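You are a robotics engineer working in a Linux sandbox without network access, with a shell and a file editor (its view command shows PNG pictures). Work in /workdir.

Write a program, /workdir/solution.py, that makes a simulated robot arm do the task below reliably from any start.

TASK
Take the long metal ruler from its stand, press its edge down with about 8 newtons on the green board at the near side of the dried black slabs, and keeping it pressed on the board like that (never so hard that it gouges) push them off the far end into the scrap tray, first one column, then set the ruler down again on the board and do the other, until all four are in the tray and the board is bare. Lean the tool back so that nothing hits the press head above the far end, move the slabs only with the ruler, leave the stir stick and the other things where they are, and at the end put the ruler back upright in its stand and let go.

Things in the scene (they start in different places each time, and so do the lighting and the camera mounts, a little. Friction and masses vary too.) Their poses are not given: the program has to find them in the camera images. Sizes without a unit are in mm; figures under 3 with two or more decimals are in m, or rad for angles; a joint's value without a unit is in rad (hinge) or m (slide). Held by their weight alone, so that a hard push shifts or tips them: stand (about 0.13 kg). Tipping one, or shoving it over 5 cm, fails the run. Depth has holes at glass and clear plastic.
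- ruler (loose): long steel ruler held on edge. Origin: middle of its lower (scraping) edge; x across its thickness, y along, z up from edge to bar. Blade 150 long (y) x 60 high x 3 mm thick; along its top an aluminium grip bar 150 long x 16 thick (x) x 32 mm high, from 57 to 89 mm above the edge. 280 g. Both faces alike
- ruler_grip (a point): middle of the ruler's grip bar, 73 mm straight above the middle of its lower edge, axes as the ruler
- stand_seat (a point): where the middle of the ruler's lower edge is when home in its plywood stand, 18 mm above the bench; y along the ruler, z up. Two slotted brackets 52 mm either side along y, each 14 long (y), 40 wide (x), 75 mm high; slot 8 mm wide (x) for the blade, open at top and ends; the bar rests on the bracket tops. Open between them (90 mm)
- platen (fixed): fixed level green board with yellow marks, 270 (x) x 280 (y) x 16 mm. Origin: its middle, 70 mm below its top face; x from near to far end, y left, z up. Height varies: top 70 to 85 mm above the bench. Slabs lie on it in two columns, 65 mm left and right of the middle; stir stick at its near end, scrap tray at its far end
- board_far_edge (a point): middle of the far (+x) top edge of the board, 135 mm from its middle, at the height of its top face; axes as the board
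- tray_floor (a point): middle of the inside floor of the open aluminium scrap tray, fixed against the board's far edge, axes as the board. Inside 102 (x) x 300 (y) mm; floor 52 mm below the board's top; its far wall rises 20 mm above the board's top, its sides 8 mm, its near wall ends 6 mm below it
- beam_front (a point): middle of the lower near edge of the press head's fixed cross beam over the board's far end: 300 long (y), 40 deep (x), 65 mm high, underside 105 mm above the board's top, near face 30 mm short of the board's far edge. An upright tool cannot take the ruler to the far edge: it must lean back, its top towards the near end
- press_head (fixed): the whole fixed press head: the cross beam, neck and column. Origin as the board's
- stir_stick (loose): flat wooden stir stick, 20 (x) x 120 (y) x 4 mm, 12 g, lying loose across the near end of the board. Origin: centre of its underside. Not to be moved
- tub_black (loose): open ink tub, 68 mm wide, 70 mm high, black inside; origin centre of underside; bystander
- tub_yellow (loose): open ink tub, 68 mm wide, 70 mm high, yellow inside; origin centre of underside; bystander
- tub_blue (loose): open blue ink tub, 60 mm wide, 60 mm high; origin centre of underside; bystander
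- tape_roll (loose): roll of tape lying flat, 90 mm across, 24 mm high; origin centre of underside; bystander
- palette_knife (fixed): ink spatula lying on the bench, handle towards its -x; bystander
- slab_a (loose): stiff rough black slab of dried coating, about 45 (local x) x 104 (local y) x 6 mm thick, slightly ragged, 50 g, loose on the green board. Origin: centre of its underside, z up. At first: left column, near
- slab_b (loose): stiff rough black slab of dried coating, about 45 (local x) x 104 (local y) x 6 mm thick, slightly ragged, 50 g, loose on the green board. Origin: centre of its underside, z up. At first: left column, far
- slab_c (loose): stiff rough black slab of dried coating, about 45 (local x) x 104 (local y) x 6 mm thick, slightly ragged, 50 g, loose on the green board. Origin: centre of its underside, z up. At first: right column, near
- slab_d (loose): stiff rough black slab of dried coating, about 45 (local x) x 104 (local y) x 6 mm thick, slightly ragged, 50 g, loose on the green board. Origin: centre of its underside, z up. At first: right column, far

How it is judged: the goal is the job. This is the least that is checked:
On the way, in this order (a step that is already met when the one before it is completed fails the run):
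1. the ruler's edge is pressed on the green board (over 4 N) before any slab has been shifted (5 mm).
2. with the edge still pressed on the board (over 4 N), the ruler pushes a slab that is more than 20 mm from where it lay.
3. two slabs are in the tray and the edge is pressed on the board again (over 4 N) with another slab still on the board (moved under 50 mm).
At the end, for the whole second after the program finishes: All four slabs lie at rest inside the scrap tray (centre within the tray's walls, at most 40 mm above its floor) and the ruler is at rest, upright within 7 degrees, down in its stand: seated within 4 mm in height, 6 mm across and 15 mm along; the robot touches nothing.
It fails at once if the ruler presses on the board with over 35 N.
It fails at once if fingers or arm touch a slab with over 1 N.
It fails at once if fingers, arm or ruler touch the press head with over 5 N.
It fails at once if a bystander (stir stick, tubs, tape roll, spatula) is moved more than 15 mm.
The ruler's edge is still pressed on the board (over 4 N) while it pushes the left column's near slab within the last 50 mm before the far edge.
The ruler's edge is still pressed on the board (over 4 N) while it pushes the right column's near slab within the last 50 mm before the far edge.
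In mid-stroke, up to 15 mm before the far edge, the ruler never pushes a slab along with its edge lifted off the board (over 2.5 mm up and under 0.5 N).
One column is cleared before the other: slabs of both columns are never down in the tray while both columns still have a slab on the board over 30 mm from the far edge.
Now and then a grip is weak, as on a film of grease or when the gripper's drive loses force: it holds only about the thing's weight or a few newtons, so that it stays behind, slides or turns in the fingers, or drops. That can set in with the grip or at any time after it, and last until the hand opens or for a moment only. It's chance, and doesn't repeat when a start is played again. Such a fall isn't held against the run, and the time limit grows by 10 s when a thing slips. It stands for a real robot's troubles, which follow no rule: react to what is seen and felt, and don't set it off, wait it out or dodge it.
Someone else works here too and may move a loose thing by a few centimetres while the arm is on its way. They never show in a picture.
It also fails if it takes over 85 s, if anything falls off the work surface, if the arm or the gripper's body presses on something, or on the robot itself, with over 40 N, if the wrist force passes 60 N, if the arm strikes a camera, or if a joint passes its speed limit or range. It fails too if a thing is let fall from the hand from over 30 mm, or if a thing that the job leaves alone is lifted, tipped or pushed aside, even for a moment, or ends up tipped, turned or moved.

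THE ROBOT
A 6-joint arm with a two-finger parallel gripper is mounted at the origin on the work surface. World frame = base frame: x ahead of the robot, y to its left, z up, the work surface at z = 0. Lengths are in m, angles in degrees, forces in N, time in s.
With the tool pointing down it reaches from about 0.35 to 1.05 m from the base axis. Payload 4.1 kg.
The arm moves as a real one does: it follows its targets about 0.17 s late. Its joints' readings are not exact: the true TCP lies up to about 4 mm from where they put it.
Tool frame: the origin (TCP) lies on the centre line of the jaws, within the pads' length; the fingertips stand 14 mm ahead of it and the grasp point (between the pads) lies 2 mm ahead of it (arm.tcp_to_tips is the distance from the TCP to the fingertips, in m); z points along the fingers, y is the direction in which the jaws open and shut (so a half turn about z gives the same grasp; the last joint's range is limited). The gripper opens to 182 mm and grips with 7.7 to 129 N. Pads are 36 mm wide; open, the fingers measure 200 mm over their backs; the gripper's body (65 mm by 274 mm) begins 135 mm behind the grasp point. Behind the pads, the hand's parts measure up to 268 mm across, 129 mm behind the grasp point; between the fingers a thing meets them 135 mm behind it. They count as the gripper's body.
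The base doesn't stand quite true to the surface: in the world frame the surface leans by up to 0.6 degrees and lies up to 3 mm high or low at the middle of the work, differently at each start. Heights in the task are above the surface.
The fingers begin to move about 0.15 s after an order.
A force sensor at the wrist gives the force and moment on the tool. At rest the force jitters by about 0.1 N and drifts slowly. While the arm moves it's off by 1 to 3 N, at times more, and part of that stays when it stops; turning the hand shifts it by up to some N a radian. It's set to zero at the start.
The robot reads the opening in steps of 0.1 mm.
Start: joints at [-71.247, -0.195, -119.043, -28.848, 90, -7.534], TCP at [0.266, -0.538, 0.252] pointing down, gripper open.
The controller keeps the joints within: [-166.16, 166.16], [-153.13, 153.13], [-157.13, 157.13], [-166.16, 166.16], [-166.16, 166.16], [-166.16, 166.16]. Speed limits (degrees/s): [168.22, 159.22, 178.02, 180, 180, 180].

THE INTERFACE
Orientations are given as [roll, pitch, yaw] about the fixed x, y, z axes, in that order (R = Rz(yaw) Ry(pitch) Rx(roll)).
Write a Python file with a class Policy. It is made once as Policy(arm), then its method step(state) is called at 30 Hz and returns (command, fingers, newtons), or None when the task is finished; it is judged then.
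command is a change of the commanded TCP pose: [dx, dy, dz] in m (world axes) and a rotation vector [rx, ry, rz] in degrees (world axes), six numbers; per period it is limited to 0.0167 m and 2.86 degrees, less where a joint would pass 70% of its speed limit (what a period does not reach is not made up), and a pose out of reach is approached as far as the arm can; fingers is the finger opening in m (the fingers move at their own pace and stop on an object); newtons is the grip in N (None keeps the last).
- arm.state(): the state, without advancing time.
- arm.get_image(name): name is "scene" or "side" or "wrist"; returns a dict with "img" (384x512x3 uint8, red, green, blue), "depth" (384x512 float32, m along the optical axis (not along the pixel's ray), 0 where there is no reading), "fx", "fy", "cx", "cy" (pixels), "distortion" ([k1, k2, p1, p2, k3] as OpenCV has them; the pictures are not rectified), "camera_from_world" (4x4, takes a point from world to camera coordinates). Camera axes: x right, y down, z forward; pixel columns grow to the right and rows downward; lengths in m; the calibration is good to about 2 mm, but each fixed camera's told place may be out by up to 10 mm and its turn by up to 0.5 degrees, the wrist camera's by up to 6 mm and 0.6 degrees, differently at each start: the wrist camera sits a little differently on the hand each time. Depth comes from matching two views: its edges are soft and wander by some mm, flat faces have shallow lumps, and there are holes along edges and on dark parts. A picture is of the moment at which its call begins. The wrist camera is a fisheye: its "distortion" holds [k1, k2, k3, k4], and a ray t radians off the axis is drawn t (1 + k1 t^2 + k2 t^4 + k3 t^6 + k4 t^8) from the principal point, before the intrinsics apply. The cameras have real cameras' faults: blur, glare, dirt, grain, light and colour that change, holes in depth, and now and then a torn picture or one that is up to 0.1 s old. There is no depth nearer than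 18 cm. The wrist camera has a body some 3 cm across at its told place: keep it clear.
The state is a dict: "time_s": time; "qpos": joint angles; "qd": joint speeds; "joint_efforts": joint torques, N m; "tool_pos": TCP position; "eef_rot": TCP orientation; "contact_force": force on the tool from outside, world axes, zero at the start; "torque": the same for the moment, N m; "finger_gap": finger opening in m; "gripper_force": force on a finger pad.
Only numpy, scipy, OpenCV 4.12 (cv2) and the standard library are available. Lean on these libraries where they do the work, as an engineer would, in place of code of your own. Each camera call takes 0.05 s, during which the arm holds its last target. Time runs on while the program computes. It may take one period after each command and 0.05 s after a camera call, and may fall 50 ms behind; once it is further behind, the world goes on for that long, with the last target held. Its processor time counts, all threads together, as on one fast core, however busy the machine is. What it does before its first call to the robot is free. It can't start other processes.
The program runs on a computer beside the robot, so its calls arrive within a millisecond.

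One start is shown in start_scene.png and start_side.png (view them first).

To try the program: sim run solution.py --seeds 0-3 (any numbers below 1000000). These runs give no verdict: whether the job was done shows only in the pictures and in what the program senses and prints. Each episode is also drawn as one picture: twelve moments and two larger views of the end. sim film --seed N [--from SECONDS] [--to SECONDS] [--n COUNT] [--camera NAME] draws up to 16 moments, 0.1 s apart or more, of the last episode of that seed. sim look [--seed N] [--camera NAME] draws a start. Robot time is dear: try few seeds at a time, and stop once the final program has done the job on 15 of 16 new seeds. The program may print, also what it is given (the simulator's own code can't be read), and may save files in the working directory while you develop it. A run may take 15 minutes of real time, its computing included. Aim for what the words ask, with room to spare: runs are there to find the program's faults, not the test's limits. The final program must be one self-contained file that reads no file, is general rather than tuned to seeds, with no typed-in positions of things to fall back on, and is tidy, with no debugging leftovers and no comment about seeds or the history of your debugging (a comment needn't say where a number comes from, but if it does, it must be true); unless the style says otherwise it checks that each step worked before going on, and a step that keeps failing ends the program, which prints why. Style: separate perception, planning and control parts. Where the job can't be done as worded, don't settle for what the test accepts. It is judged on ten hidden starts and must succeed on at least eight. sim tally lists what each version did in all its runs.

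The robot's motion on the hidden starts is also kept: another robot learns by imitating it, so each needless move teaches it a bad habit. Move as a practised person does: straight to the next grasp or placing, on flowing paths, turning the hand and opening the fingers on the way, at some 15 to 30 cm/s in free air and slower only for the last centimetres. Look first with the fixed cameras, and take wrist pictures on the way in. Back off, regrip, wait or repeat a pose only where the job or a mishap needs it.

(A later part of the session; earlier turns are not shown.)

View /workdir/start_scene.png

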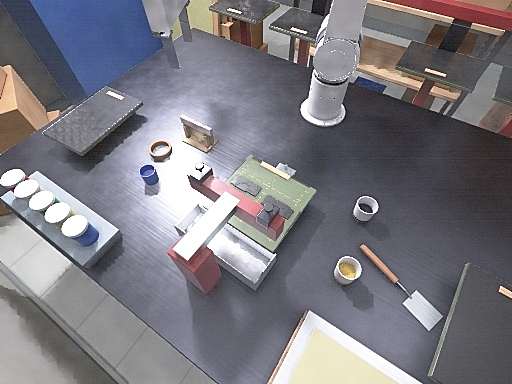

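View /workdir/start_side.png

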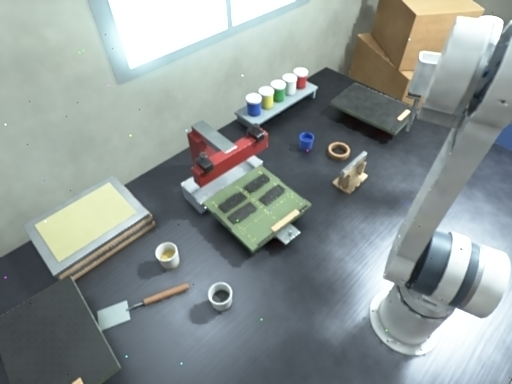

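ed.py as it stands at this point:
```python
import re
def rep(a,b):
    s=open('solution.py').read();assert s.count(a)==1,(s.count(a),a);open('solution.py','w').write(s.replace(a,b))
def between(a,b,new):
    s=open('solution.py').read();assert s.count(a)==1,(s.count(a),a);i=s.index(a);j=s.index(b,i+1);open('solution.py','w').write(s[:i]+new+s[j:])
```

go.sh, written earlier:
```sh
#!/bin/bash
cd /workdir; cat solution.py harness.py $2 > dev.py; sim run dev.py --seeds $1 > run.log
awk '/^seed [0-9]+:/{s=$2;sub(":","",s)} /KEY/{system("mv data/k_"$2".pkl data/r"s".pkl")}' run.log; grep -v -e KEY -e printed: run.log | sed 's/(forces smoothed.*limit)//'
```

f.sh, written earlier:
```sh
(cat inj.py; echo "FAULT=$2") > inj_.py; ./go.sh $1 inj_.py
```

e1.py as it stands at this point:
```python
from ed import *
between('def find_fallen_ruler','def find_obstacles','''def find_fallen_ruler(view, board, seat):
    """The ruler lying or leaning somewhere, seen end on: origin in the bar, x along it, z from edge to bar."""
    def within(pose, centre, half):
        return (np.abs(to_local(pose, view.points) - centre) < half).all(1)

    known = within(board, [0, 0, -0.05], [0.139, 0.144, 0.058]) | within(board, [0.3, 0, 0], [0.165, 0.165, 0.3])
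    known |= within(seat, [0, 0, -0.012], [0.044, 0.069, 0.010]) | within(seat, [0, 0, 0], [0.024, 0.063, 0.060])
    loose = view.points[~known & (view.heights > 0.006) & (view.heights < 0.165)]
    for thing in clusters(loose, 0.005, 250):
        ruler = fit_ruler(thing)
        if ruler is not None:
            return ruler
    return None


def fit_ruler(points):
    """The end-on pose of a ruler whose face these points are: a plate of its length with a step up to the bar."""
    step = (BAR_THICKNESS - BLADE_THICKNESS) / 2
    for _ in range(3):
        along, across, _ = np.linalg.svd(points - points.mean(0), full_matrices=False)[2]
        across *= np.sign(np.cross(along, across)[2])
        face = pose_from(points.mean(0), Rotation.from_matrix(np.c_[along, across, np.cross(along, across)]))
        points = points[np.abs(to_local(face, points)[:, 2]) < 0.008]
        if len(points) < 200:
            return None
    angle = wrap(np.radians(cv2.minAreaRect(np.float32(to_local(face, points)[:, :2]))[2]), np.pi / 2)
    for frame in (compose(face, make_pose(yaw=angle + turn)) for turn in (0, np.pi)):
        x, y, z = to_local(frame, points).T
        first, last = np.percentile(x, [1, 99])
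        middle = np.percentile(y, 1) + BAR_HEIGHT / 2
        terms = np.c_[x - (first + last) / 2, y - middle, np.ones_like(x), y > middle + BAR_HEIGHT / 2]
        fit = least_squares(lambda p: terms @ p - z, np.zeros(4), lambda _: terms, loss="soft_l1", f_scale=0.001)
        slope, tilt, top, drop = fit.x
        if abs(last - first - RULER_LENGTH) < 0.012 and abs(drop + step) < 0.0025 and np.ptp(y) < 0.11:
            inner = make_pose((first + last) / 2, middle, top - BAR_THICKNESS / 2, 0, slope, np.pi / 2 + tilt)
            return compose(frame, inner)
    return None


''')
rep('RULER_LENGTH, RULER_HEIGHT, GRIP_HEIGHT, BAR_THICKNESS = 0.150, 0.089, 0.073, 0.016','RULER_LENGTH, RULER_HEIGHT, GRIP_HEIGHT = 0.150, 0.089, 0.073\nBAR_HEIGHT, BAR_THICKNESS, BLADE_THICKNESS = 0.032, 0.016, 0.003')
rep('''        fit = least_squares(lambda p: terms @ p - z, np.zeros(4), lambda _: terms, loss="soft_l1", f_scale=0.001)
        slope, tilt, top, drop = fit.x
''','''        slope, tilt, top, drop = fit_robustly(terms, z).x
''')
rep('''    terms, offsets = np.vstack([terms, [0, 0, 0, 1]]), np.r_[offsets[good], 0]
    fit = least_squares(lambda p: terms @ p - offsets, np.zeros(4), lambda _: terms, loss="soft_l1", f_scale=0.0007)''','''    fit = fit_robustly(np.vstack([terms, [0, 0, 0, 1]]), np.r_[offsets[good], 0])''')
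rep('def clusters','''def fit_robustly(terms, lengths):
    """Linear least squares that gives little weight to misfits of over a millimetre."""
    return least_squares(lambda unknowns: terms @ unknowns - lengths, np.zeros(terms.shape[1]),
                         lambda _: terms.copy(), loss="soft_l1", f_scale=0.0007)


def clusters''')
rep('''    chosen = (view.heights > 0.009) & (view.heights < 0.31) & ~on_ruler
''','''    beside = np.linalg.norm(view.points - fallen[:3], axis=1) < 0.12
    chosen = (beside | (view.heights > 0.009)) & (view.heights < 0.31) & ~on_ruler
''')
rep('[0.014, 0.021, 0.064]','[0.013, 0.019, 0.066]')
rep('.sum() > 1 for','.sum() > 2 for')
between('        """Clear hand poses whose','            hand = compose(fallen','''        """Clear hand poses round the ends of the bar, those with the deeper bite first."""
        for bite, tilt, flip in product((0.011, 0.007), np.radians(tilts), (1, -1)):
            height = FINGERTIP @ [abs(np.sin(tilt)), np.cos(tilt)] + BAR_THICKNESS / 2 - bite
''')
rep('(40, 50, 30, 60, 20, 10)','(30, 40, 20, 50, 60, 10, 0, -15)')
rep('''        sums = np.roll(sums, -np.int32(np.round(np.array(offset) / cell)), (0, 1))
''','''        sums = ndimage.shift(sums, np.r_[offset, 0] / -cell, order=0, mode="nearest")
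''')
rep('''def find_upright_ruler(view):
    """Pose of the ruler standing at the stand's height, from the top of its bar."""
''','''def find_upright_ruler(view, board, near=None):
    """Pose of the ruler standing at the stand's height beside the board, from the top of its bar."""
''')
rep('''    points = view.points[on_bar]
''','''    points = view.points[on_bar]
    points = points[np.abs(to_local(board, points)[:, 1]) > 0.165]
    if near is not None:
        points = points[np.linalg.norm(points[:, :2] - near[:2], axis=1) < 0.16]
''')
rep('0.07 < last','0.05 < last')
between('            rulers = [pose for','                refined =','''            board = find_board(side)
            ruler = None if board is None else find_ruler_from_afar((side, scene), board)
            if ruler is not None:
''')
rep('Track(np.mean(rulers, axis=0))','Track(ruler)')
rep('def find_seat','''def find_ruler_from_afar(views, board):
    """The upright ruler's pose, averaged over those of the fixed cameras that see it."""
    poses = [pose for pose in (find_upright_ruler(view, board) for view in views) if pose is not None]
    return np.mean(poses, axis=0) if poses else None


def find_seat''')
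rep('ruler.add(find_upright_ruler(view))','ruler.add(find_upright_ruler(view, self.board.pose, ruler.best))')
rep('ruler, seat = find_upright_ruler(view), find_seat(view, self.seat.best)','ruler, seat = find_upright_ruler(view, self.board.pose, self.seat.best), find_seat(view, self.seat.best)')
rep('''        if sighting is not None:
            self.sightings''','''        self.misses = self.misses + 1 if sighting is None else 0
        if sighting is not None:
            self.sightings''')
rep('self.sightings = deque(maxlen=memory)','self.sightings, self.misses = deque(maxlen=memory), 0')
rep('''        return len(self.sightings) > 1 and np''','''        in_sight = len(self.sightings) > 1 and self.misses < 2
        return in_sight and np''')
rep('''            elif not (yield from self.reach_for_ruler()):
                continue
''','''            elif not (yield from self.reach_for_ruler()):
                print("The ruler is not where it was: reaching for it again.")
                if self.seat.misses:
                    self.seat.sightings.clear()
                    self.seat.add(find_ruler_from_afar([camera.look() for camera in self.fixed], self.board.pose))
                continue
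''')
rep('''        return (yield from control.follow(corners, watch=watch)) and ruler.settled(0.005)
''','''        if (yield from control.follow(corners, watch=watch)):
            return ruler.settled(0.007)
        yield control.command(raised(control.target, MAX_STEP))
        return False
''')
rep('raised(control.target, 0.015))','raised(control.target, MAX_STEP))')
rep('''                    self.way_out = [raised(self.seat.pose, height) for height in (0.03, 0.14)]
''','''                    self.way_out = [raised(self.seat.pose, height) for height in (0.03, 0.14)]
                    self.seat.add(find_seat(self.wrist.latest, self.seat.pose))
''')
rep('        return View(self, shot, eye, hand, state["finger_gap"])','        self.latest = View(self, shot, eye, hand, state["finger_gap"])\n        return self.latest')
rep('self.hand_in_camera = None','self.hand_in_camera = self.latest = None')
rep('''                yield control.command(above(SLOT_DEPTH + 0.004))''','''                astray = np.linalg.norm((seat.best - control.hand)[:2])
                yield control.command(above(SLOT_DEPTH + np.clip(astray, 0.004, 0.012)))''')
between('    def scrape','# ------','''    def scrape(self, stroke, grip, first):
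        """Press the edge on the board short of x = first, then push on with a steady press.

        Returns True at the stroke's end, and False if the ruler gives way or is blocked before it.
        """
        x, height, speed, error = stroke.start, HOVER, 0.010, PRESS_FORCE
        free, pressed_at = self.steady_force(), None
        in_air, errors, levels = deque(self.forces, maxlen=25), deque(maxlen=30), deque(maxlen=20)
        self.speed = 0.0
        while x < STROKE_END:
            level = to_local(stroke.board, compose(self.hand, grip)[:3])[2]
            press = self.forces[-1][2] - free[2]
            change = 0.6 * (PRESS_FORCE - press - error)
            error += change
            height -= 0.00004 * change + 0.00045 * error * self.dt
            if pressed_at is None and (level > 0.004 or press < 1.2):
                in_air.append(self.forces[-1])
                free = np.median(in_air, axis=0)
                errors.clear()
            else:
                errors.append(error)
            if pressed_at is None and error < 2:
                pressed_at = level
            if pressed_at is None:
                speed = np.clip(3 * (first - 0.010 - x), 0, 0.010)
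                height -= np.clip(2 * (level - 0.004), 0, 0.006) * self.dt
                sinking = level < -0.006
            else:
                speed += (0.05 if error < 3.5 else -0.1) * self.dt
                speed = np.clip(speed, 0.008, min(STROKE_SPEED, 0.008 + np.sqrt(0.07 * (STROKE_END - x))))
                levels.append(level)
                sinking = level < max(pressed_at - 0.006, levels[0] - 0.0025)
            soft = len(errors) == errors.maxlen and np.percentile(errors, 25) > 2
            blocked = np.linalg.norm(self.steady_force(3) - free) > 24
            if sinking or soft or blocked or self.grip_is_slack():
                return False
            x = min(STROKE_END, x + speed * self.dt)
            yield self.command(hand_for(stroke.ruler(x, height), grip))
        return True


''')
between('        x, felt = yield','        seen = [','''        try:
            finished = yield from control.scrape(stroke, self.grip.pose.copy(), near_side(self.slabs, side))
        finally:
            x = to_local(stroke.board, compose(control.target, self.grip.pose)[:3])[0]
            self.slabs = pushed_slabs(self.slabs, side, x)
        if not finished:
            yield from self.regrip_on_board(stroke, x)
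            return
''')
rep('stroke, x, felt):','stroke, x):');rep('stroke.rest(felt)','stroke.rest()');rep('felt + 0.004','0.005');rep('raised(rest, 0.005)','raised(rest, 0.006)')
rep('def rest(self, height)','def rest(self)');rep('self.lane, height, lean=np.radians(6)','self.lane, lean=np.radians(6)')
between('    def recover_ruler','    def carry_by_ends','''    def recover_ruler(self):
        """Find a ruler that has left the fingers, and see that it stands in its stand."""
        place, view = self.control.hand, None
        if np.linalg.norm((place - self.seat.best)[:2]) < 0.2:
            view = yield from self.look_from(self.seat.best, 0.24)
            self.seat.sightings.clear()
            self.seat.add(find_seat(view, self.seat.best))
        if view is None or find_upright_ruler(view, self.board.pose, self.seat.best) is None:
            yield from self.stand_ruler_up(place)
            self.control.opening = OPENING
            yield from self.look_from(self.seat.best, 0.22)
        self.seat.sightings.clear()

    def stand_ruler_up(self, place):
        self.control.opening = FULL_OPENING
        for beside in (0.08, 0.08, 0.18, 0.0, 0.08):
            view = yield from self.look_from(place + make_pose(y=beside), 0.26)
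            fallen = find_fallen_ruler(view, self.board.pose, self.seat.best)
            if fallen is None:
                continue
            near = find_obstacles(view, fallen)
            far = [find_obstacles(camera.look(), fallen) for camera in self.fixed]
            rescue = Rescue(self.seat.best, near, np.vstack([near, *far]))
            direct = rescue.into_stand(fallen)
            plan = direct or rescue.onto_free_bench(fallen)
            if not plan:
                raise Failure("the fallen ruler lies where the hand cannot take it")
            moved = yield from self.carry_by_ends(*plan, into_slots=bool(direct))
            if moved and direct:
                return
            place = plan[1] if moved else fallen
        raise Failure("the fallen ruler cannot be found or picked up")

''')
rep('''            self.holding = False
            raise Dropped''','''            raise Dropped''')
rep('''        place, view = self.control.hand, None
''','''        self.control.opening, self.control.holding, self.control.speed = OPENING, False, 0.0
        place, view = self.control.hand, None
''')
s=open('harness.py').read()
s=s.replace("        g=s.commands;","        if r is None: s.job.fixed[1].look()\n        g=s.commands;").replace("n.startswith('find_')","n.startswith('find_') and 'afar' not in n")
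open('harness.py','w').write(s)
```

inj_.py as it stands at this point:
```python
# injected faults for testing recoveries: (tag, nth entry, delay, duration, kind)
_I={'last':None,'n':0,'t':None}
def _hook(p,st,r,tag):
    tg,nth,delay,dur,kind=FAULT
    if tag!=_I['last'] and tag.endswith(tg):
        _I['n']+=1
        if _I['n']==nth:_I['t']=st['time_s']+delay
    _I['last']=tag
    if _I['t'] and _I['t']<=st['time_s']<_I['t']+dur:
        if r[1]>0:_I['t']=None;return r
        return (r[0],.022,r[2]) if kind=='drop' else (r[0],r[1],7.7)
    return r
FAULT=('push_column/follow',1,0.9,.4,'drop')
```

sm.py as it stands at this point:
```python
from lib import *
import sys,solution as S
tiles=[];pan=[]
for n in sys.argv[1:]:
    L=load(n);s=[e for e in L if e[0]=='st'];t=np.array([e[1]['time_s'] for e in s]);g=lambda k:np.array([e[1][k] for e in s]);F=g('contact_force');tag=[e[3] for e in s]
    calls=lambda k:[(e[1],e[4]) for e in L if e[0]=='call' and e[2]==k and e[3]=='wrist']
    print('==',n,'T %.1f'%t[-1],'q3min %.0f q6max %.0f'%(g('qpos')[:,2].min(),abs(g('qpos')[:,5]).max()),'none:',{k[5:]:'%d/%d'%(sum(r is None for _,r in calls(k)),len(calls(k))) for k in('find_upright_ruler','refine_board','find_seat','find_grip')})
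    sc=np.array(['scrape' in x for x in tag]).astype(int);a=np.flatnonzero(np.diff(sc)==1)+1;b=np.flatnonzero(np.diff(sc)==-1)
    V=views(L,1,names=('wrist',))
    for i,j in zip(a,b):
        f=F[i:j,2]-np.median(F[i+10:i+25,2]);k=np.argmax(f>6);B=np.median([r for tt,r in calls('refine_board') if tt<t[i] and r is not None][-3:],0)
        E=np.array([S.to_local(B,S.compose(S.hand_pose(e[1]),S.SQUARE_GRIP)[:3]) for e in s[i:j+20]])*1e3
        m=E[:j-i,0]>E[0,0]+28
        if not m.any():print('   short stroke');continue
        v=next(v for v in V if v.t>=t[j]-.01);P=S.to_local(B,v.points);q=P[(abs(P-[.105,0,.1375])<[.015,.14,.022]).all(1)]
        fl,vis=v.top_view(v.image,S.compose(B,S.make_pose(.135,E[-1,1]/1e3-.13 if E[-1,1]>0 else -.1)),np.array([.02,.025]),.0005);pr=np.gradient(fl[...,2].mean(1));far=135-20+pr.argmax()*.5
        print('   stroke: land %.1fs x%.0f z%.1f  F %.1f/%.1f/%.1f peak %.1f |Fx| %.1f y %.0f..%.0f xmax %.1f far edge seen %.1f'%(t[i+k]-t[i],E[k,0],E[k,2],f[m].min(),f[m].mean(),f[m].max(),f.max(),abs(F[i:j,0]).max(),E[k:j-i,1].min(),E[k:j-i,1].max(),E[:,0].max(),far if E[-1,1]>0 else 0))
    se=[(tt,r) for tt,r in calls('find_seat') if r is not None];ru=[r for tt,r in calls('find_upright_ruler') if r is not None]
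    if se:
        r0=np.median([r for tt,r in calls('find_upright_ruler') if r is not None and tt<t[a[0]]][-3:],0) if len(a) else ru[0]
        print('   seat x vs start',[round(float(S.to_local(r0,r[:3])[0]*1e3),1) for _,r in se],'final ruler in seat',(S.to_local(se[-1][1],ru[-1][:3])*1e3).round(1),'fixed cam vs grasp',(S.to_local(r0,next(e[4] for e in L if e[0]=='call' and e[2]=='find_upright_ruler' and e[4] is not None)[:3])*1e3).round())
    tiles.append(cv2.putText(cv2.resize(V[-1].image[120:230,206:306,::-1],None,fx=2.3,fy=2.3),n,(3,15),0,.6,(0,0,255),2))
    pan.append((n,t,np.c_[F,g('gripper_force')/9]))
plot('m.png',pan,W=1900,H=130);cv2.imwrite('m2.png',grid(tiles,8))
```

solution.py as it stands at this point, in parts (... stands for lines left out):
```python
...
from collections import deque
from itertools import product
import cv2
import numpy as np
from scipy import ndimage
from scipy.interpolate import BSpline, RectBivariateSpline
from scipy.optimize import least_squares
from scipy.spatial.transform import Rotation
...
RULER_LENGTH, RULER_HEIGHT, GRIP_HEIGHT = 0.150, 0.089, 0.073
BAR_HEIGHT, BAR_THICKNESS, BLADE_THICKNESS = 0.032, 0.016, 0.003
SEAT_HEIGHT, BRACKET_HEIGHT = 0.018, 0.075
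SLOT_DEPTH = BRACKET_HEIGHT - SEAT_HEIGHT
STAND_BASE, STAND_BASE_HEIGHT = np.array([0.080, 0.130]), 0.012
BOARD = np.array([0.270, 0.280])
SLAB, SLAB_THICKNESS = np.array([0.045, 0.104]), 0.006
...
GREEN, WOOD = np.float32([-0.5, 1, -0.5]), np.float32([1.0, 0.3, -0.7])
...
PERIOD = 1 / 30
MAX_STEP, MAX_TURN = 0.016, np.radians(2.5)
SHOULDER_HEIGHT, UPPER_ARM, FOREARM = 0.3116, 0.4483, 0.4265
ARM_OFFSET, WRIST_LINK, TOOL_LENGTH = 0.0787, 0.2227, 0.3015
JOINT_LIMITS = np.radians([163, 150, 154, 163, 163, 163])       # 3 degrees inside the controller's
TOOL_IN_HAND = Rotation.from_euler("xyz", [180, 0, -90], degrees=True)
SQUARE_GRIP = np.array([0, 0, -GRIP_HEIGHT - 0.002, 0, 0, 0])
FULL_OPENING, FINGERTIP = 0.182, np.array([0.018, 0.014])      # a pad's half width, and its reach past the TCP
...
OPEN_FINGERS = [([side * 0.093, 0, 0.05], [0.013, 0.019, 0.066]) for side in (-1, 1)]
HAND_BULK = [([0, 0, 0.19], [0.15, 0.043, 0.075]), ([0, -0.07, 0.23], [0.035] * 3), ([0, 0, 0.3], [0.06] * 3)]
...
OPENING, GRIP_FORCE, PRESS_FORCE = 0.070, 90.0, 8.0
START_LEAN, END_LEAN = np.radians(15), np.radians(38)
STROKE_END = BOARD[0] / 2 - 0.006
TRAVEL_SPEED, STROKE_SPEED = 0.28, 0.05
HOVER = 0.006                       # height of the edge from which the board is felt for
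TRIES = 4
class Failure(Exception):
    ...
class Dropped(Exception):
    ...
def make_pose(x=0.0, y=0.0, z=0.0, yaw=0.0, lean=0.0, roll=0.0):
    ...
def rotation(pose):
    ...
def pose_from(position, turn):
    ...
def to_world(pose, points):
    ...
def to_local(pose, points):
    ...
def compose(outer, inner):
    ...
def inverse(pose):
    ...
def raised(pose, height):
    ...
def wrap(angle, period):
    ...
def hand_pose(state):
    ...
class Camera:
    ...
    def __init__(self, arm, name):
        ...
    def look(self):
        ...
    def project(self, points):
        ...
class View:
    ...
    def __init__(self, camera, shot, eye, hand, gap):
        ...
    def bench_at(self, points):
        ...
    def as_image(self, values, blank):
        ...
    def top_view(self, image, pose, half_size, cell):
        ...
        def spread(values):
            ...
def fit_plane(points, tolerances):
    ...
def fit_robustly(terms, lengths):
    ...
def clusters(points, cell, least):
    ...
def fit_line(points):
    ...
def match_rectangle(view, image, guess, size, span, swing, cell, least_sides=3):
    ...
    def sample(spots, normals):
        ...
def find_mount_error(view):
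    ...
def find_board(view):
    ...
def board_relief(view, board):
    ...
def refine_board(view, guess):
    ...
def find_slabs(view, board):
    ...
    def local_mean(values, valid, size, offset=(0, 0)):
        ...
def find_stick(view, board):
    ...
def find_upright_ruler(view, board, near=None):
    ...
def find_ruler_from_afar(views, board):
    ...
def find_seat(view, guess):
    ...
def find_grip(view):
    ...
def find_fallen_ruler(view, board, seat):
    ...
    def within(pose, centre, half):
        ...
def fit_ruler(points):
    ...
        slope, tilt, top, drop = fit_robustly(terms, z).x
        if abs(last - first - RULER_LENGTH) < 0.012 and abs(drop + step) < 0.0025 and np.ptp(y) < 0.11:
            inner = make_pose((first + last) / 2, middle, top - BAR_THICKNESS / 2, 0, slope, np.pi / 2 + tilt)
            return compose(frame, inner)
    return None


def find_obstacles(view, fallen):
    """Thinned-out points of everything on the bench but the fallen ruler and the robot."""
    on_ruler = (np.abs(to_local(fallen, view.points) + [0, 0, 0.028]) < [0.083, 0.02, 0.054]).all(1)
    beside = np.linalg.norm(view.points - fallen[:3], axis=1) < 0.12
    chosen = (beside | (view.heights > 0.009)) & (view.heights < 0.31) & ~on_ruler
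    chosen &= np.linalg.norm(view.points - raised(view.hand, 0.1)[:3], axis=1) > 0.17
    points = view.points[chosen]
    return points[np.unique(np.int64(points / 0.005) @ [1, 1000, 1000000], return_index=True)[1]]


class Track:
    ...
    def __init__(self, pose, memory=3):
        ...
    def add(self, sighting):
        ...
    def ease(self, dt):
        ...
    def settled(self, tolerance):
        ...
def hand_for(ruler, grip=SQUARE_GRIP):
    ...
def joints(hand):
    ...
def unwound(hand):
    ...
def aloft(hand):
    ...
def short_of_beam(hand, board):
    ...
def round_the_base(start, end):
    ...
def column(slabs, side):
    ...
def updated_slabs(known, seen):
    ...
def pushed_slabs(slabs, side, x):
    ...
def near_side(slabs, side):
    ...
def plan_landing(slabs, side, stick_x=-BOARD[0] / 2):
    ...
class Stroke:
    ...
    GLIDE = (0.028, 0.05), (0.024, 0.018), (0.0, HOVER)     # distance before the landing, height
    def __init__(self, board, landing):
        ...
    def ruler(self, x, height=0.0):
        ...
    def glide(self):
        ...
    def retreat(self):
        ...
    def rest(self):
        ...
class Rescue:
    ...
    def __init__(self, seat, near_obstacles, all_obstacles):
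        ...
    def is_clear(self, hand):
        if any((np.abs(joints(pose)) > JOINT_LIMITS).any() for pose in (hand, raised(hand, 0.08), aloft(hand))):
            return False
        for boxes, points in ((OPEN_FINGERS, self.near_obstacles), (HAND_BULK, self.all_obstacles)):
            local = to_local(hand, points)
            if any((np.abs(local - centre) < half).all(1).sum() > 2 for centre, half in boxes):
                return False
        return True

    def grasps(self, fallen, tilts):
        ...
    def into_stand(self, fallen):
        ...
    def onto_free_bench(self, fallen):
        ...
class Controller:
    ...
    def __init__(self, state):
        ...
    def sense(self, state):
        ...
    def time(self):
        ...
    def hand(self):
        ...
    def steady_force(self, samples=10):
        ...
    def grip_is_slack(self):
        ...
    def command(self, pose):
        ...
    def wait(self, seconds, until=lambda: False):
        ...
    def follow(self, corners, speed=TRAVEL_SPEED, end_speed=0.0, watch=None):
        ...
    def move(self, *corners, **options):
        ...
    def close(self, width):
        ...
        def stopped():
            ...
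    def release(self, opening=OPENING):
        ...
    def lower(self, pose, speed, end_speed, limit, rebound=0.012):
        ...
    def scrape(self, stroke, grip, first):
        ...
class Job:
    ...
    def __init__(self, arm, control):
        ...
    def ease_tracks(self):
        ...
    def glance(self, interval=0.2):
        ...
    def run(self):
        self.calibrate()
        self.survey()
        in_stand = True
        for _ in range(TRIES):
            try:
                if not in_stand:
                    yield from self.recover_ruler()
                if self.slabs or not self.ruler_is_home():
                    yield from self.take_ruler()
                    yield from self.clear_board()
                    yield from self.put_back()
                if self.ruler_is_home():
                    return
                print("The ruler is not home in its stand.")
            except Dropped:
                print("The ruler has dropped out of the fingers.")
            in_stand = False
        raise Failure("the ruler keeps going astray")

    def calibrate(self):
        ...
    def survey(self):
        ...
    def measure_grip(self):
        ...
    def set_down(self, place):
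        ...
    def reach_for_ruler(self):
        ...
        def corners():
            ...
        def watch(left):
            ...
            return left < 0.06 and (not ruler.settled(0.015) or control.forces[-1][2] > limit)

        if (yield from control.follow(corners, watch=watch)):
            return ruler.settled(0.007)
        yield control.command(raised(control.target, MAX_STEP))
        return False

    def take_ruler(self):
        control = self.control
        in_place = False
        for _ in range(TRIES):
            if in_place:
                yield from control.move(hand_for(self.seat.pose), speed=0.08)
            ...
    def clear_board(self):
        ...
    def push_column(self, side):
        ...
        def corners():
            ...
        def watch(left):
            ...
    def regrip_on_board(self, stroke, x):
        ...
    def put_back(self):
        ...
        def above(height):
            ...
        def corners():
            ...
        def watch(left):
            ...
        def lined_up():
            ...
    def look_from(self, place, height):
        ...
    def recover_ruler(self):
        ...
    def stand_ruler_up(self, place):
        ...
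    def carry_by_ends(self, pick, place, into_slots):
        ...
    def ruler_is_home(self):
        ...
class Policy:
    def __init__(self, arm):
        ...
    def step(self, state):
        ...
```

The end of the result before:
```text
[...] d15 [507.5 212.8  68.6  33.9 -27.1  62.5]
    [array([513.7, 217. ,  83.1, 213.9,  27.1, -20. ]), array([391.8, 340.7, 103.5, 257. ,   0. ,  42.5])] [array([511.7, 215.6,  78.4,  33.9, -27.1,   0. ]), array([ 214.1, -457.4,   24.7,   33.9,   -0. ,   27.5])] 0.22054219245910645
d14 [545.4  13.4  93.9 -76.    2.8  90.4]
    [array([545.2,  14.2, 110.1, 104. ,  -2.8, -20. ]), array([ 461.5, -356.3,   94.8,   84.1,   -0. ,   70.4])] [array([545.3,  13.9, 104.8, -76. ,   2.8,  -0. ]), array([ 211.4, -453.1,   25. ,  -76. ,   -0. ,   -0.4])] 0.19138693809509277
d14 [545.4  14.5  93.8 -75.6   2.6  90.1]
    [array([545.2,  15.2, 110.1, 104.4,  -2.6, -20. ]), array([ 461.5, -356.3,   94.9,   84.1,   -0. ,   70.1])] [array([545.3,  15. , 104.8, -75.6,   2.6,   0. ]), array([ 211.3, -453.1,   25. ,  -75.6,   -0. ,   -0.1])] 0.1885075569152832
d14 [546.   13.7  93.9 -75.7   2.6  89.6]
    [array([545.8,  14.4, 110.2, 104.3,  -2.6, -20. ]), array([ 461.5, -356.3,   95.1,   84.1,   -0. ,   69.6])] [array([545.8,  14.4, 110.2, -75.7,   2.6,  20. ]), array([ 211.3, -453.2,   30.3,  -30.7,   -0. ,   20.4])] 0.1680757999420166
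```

```bash
cd /workdir; cat > e1.py <<'E'
from ed import *
rep('def find_obstacles(view, fallen)','def find_obstacles(view, board, fallen)')
rep('= find_obstacles(view, fallen)','= find_obstacles(view, self.board.pose, fallen)')
rep('camera.look(), fallen)','camera.look(), self.board.pose, fallen)')
rep('''    chosen &= np.linalg.norm(view.points - raised(view.hand, 0.1)[:3], axis=1) > 0.17
    points = view.points[chosen]
''','''    points = view.points[chosen]
    on_hand = np.linalg.norm(points - raised(view.hand, 0.1)[:3], axis=1) < 0.17
    points = points[~on_hand | (to_local(board, points)[:, 0] > 0.11)]
''')
rep('''        if any((np.abs(joints(pose)) > JOINT_LIMITS).any() for pose in (hand, raised(hand, 0.08), aloft(hand))):
            return False
        for boxes, points in ((OPEN_FINGERS, self.near_obstacles), (HAND_BULK, self.all_obstacles)):
            local = to_local(hand, points)
''','''        """Whether the open hand can come straight down to this pose."""
        way = hand, raised(hand, 0.08), aloft(hand)
        if any((np.abs(joints(pose)) > JOINT_LIMITS).any() for pose in way):
            return False
        parts = (OPEN_FINGERS, self.near_obstacles), (HAND_BULK, self.all_obstacles)
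        for pose, (boxes, points) in product(way, parts):
            local = to_local(pose, points)
''')
E
python3 e1.py
cat > mv.py <<'E'
def _moved(name,d):
    f=getattr(Job,name)
    def g(s):
        s.seat=Track(s.seat.best+make_pose(*d));yield from f(s)
    setattr(Job,name,g)
_moved('take_ruler',(.03,-.03,0,.12));_moved('put_back',(-.035,-.02,0,-.12))
E
bash f.sh 15 "('push_column/follow',1,0.9,.4,'drop')"; bash f.sh 23 "('put_back/follow',1,1.45,.4,'drop')"; bash f.sh 25 "('push_column/follow',1,2.2,.4,'drop')"; bash f.sh 28 "('scrape',2,3,9,'weak')"; ./go.sh 38-39 mv.py
sed -i "s/^    tiles.append(/    sv=views(L,t[-1]-.2,names=('scene',));sv and tiles.append(cv2.resize(sv[-1].image[140:300,160:320,::-1],None,fx=1.5,fy=1.5))\n&/" sm.py;  python3 sm.py 15 23 25 28 38 39
```

View /workdir/m.png

View /workdir/m2.png

```text
seed 15: ran (12.45 s)
  peaks : {'wrist_N': 11.2, 'joint_speed': 0.28}
    The ruler has dropped out of the fingers.
    Stopped: the fallen ruler lies where the hand cannot take it
seed 15 drawn, picture: /workdir/pics/film_70_15.png
1 run
seed 23: ran (27.34 s, 0.07 s of it while the program computed)
  peaks : {'wrist_N': 11.62, 'joint_speed': 0.37}
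    The ruler has dropped out of the fingers.
    Stopped: the fallen ruler lies where the hand cannot take it
seed 23 drawn, picture: /workdir/pics/film_71_23.png
1 run
seed 25: ran (13.98 s)
  peaks : {'wrist_N': 49.85, 'joint_speed': 0.33}
    The board is not where it was expected: coming in again.
    The ruler has dropped out of the fingers.
    Stopped: the fallen ruler cannot be found or picked up
seed 25 drawn, picture: /workdir/pics/film_72_25.png
1 run
seed 28: ran (36.37 s)
  peaks : {'wrist_N': 14.23, 'joint_speed': 0.3}
    The ruler gives way in the fingers: gripping it afresh on the board.
seed 28 drawn, picture: /workdir/pics/film_73_28.png
1 run
seed 38: ran (31.9 s)
  peaks : {'wrist_N': 11.05, 'joint_speed': 0.35}
    The grip is weak: gripping the ruler afresh in its stand.
seed 39: ran (28.75 s)
  peaks : {'wrist_N': 11.41, 'joint_speed': 0.37}
seed 38 drawn, picture: /workdir/pics/film_75_38.png
seed 39 drawn, picture: /workdir/pics/film_75_39.png
2 run
== 15 T 10.9 q3min -146 q6max 139 none: {'upright_ruler': '1/7', 'e_board': '0/2', 'seat': '0/2', 'grip': '2/5'}
   seat x vs start [-9.7, -8.8] final ruler in seat [-0.9  0.5  0.1] fixed cam vs grasp [-18.   0. -16.]
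== 23 T 25.8 q3min -153 q6max 102 none: {'upright_ruler': '1/7', 'e_board': '1/8', 'seat': '0/4', 'grip': '2/12'}
   stroke: land 2.0s x-48 z-0.4  F 2.8/9.2/16.4 peak 16.4 |Fx| 9.7 y 75..77 xmax 128.4 far edge seen 133.5
   stroke: land 1.6s x-53 z1.1  F 7.1/8.8/10.3 peak 10.3 |Fx| 6.3 y -68..-67 xmax 128.8 far edge seen 0.0
   seat x vs start [-0.1, 0.6, -2.5, -0.3] final ruler in seat [0.9 0.5 0.1] fixed cam vs grasp [ -6.   4. -18.]
== 25 T 12.6 q3min -153 q6max 121 none: {'upright_ruler': '1/6', 'e_board': '0/6', 'seat': '0/1', 'grip': '0/8'}
   seat x vs start [0.2] final ruler in seat [-0.4  0.7 -0.3] fixed cam vs grasp [ -7.  -1. -11.]
== 28 T 35.0 q3min -153 q6max 123 none: {'upright_ruler': '0/7', 'e_board': '5/13', 'seat': '0/8', 'grip': '0/25'}
   stroke: land 1.9s x-43 z-0.5  F 8.2/9.4/12.0 peak 12.0 |Fx| 8.1 y 75..77 xmax 128.7 far edge seen 136.0
   stroke: land 1.6s x-51 z1.1  F 7.5/8.9/10.4 peak 10.4 |Fx| 6.6 y -67..-66 xmax 1.5 far edge seen 0.0
   stroke: land 1.7s x-18 z1.9  F 3.0/9.8/16.4 peak 16.4 |Fx| 11.0 y -69..-68 xmax 128.2 far edge seen 0.0
   seat x vs start [-0.7, 0.3, 0.1, -0.2, -1.7, -1.1, -1.4, -0.7] final ruler in seat [-0.5 -2.4 -0.1] fixed cam vs grasp [-6. -1. -8.]
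== 38 T 30.5 q3min -152 q6max 122 none: {'upright_ruler': '1/7', 'e_board': '0/8', 'seat': '0/11', 'grip': '0/23'}
   stroke: land 2.0s x-42 z0.1  F 5.1/9.1/12.1 peak 12.1 |Fx| 8.6 y 73..76 xmax 128.4 far edge seen 135.0
   stroke: land 1.7s x-49 z1.2  F 6.4/8.8/10.5 peak 10.5 |Fx| 7.3 y -67..-64 xmax 128.2 far edge seen 0.0
   seat x vs start [0.5, -0.7, -0.2, 0.2, 0.2, 0.1, 0.2, 0.0, 0.2, 0.1, -0.1] final ruler in seat [-0.9 -1.1 -0.5] fixed cam vs grasp [-5.  4. -0.]
== 39 T 27.4 q3min -153 q6max 96 none: {'upright_ruler': '0/7', 'e_board': '0/8', 'seat': '0/10', 'grip': '0/20'}
   stroke: land 1.9s x-48 z0.3  F 6.6/9.3/11.0 peak 11.0 |Fx| 6.3 y 72..76 xmax 128.6 far edge seen 134.0
   stroke: land 1.9s x-43 z0.3  F 6.2/9.2/11.6 peak 11.6 |Fx| 6.8 y -70..-68 xmax 128.6 far edge seen 0.0
   seat x vs start [-0.2, 2.3, -0.3, -0.4, -0.0, -0.4, 0.1, -0.3, -0.3, -0.3] final ruler in seat [-1.4  0.1  0.2] fixed cam vs grasp [-1.  3. -4.]
```

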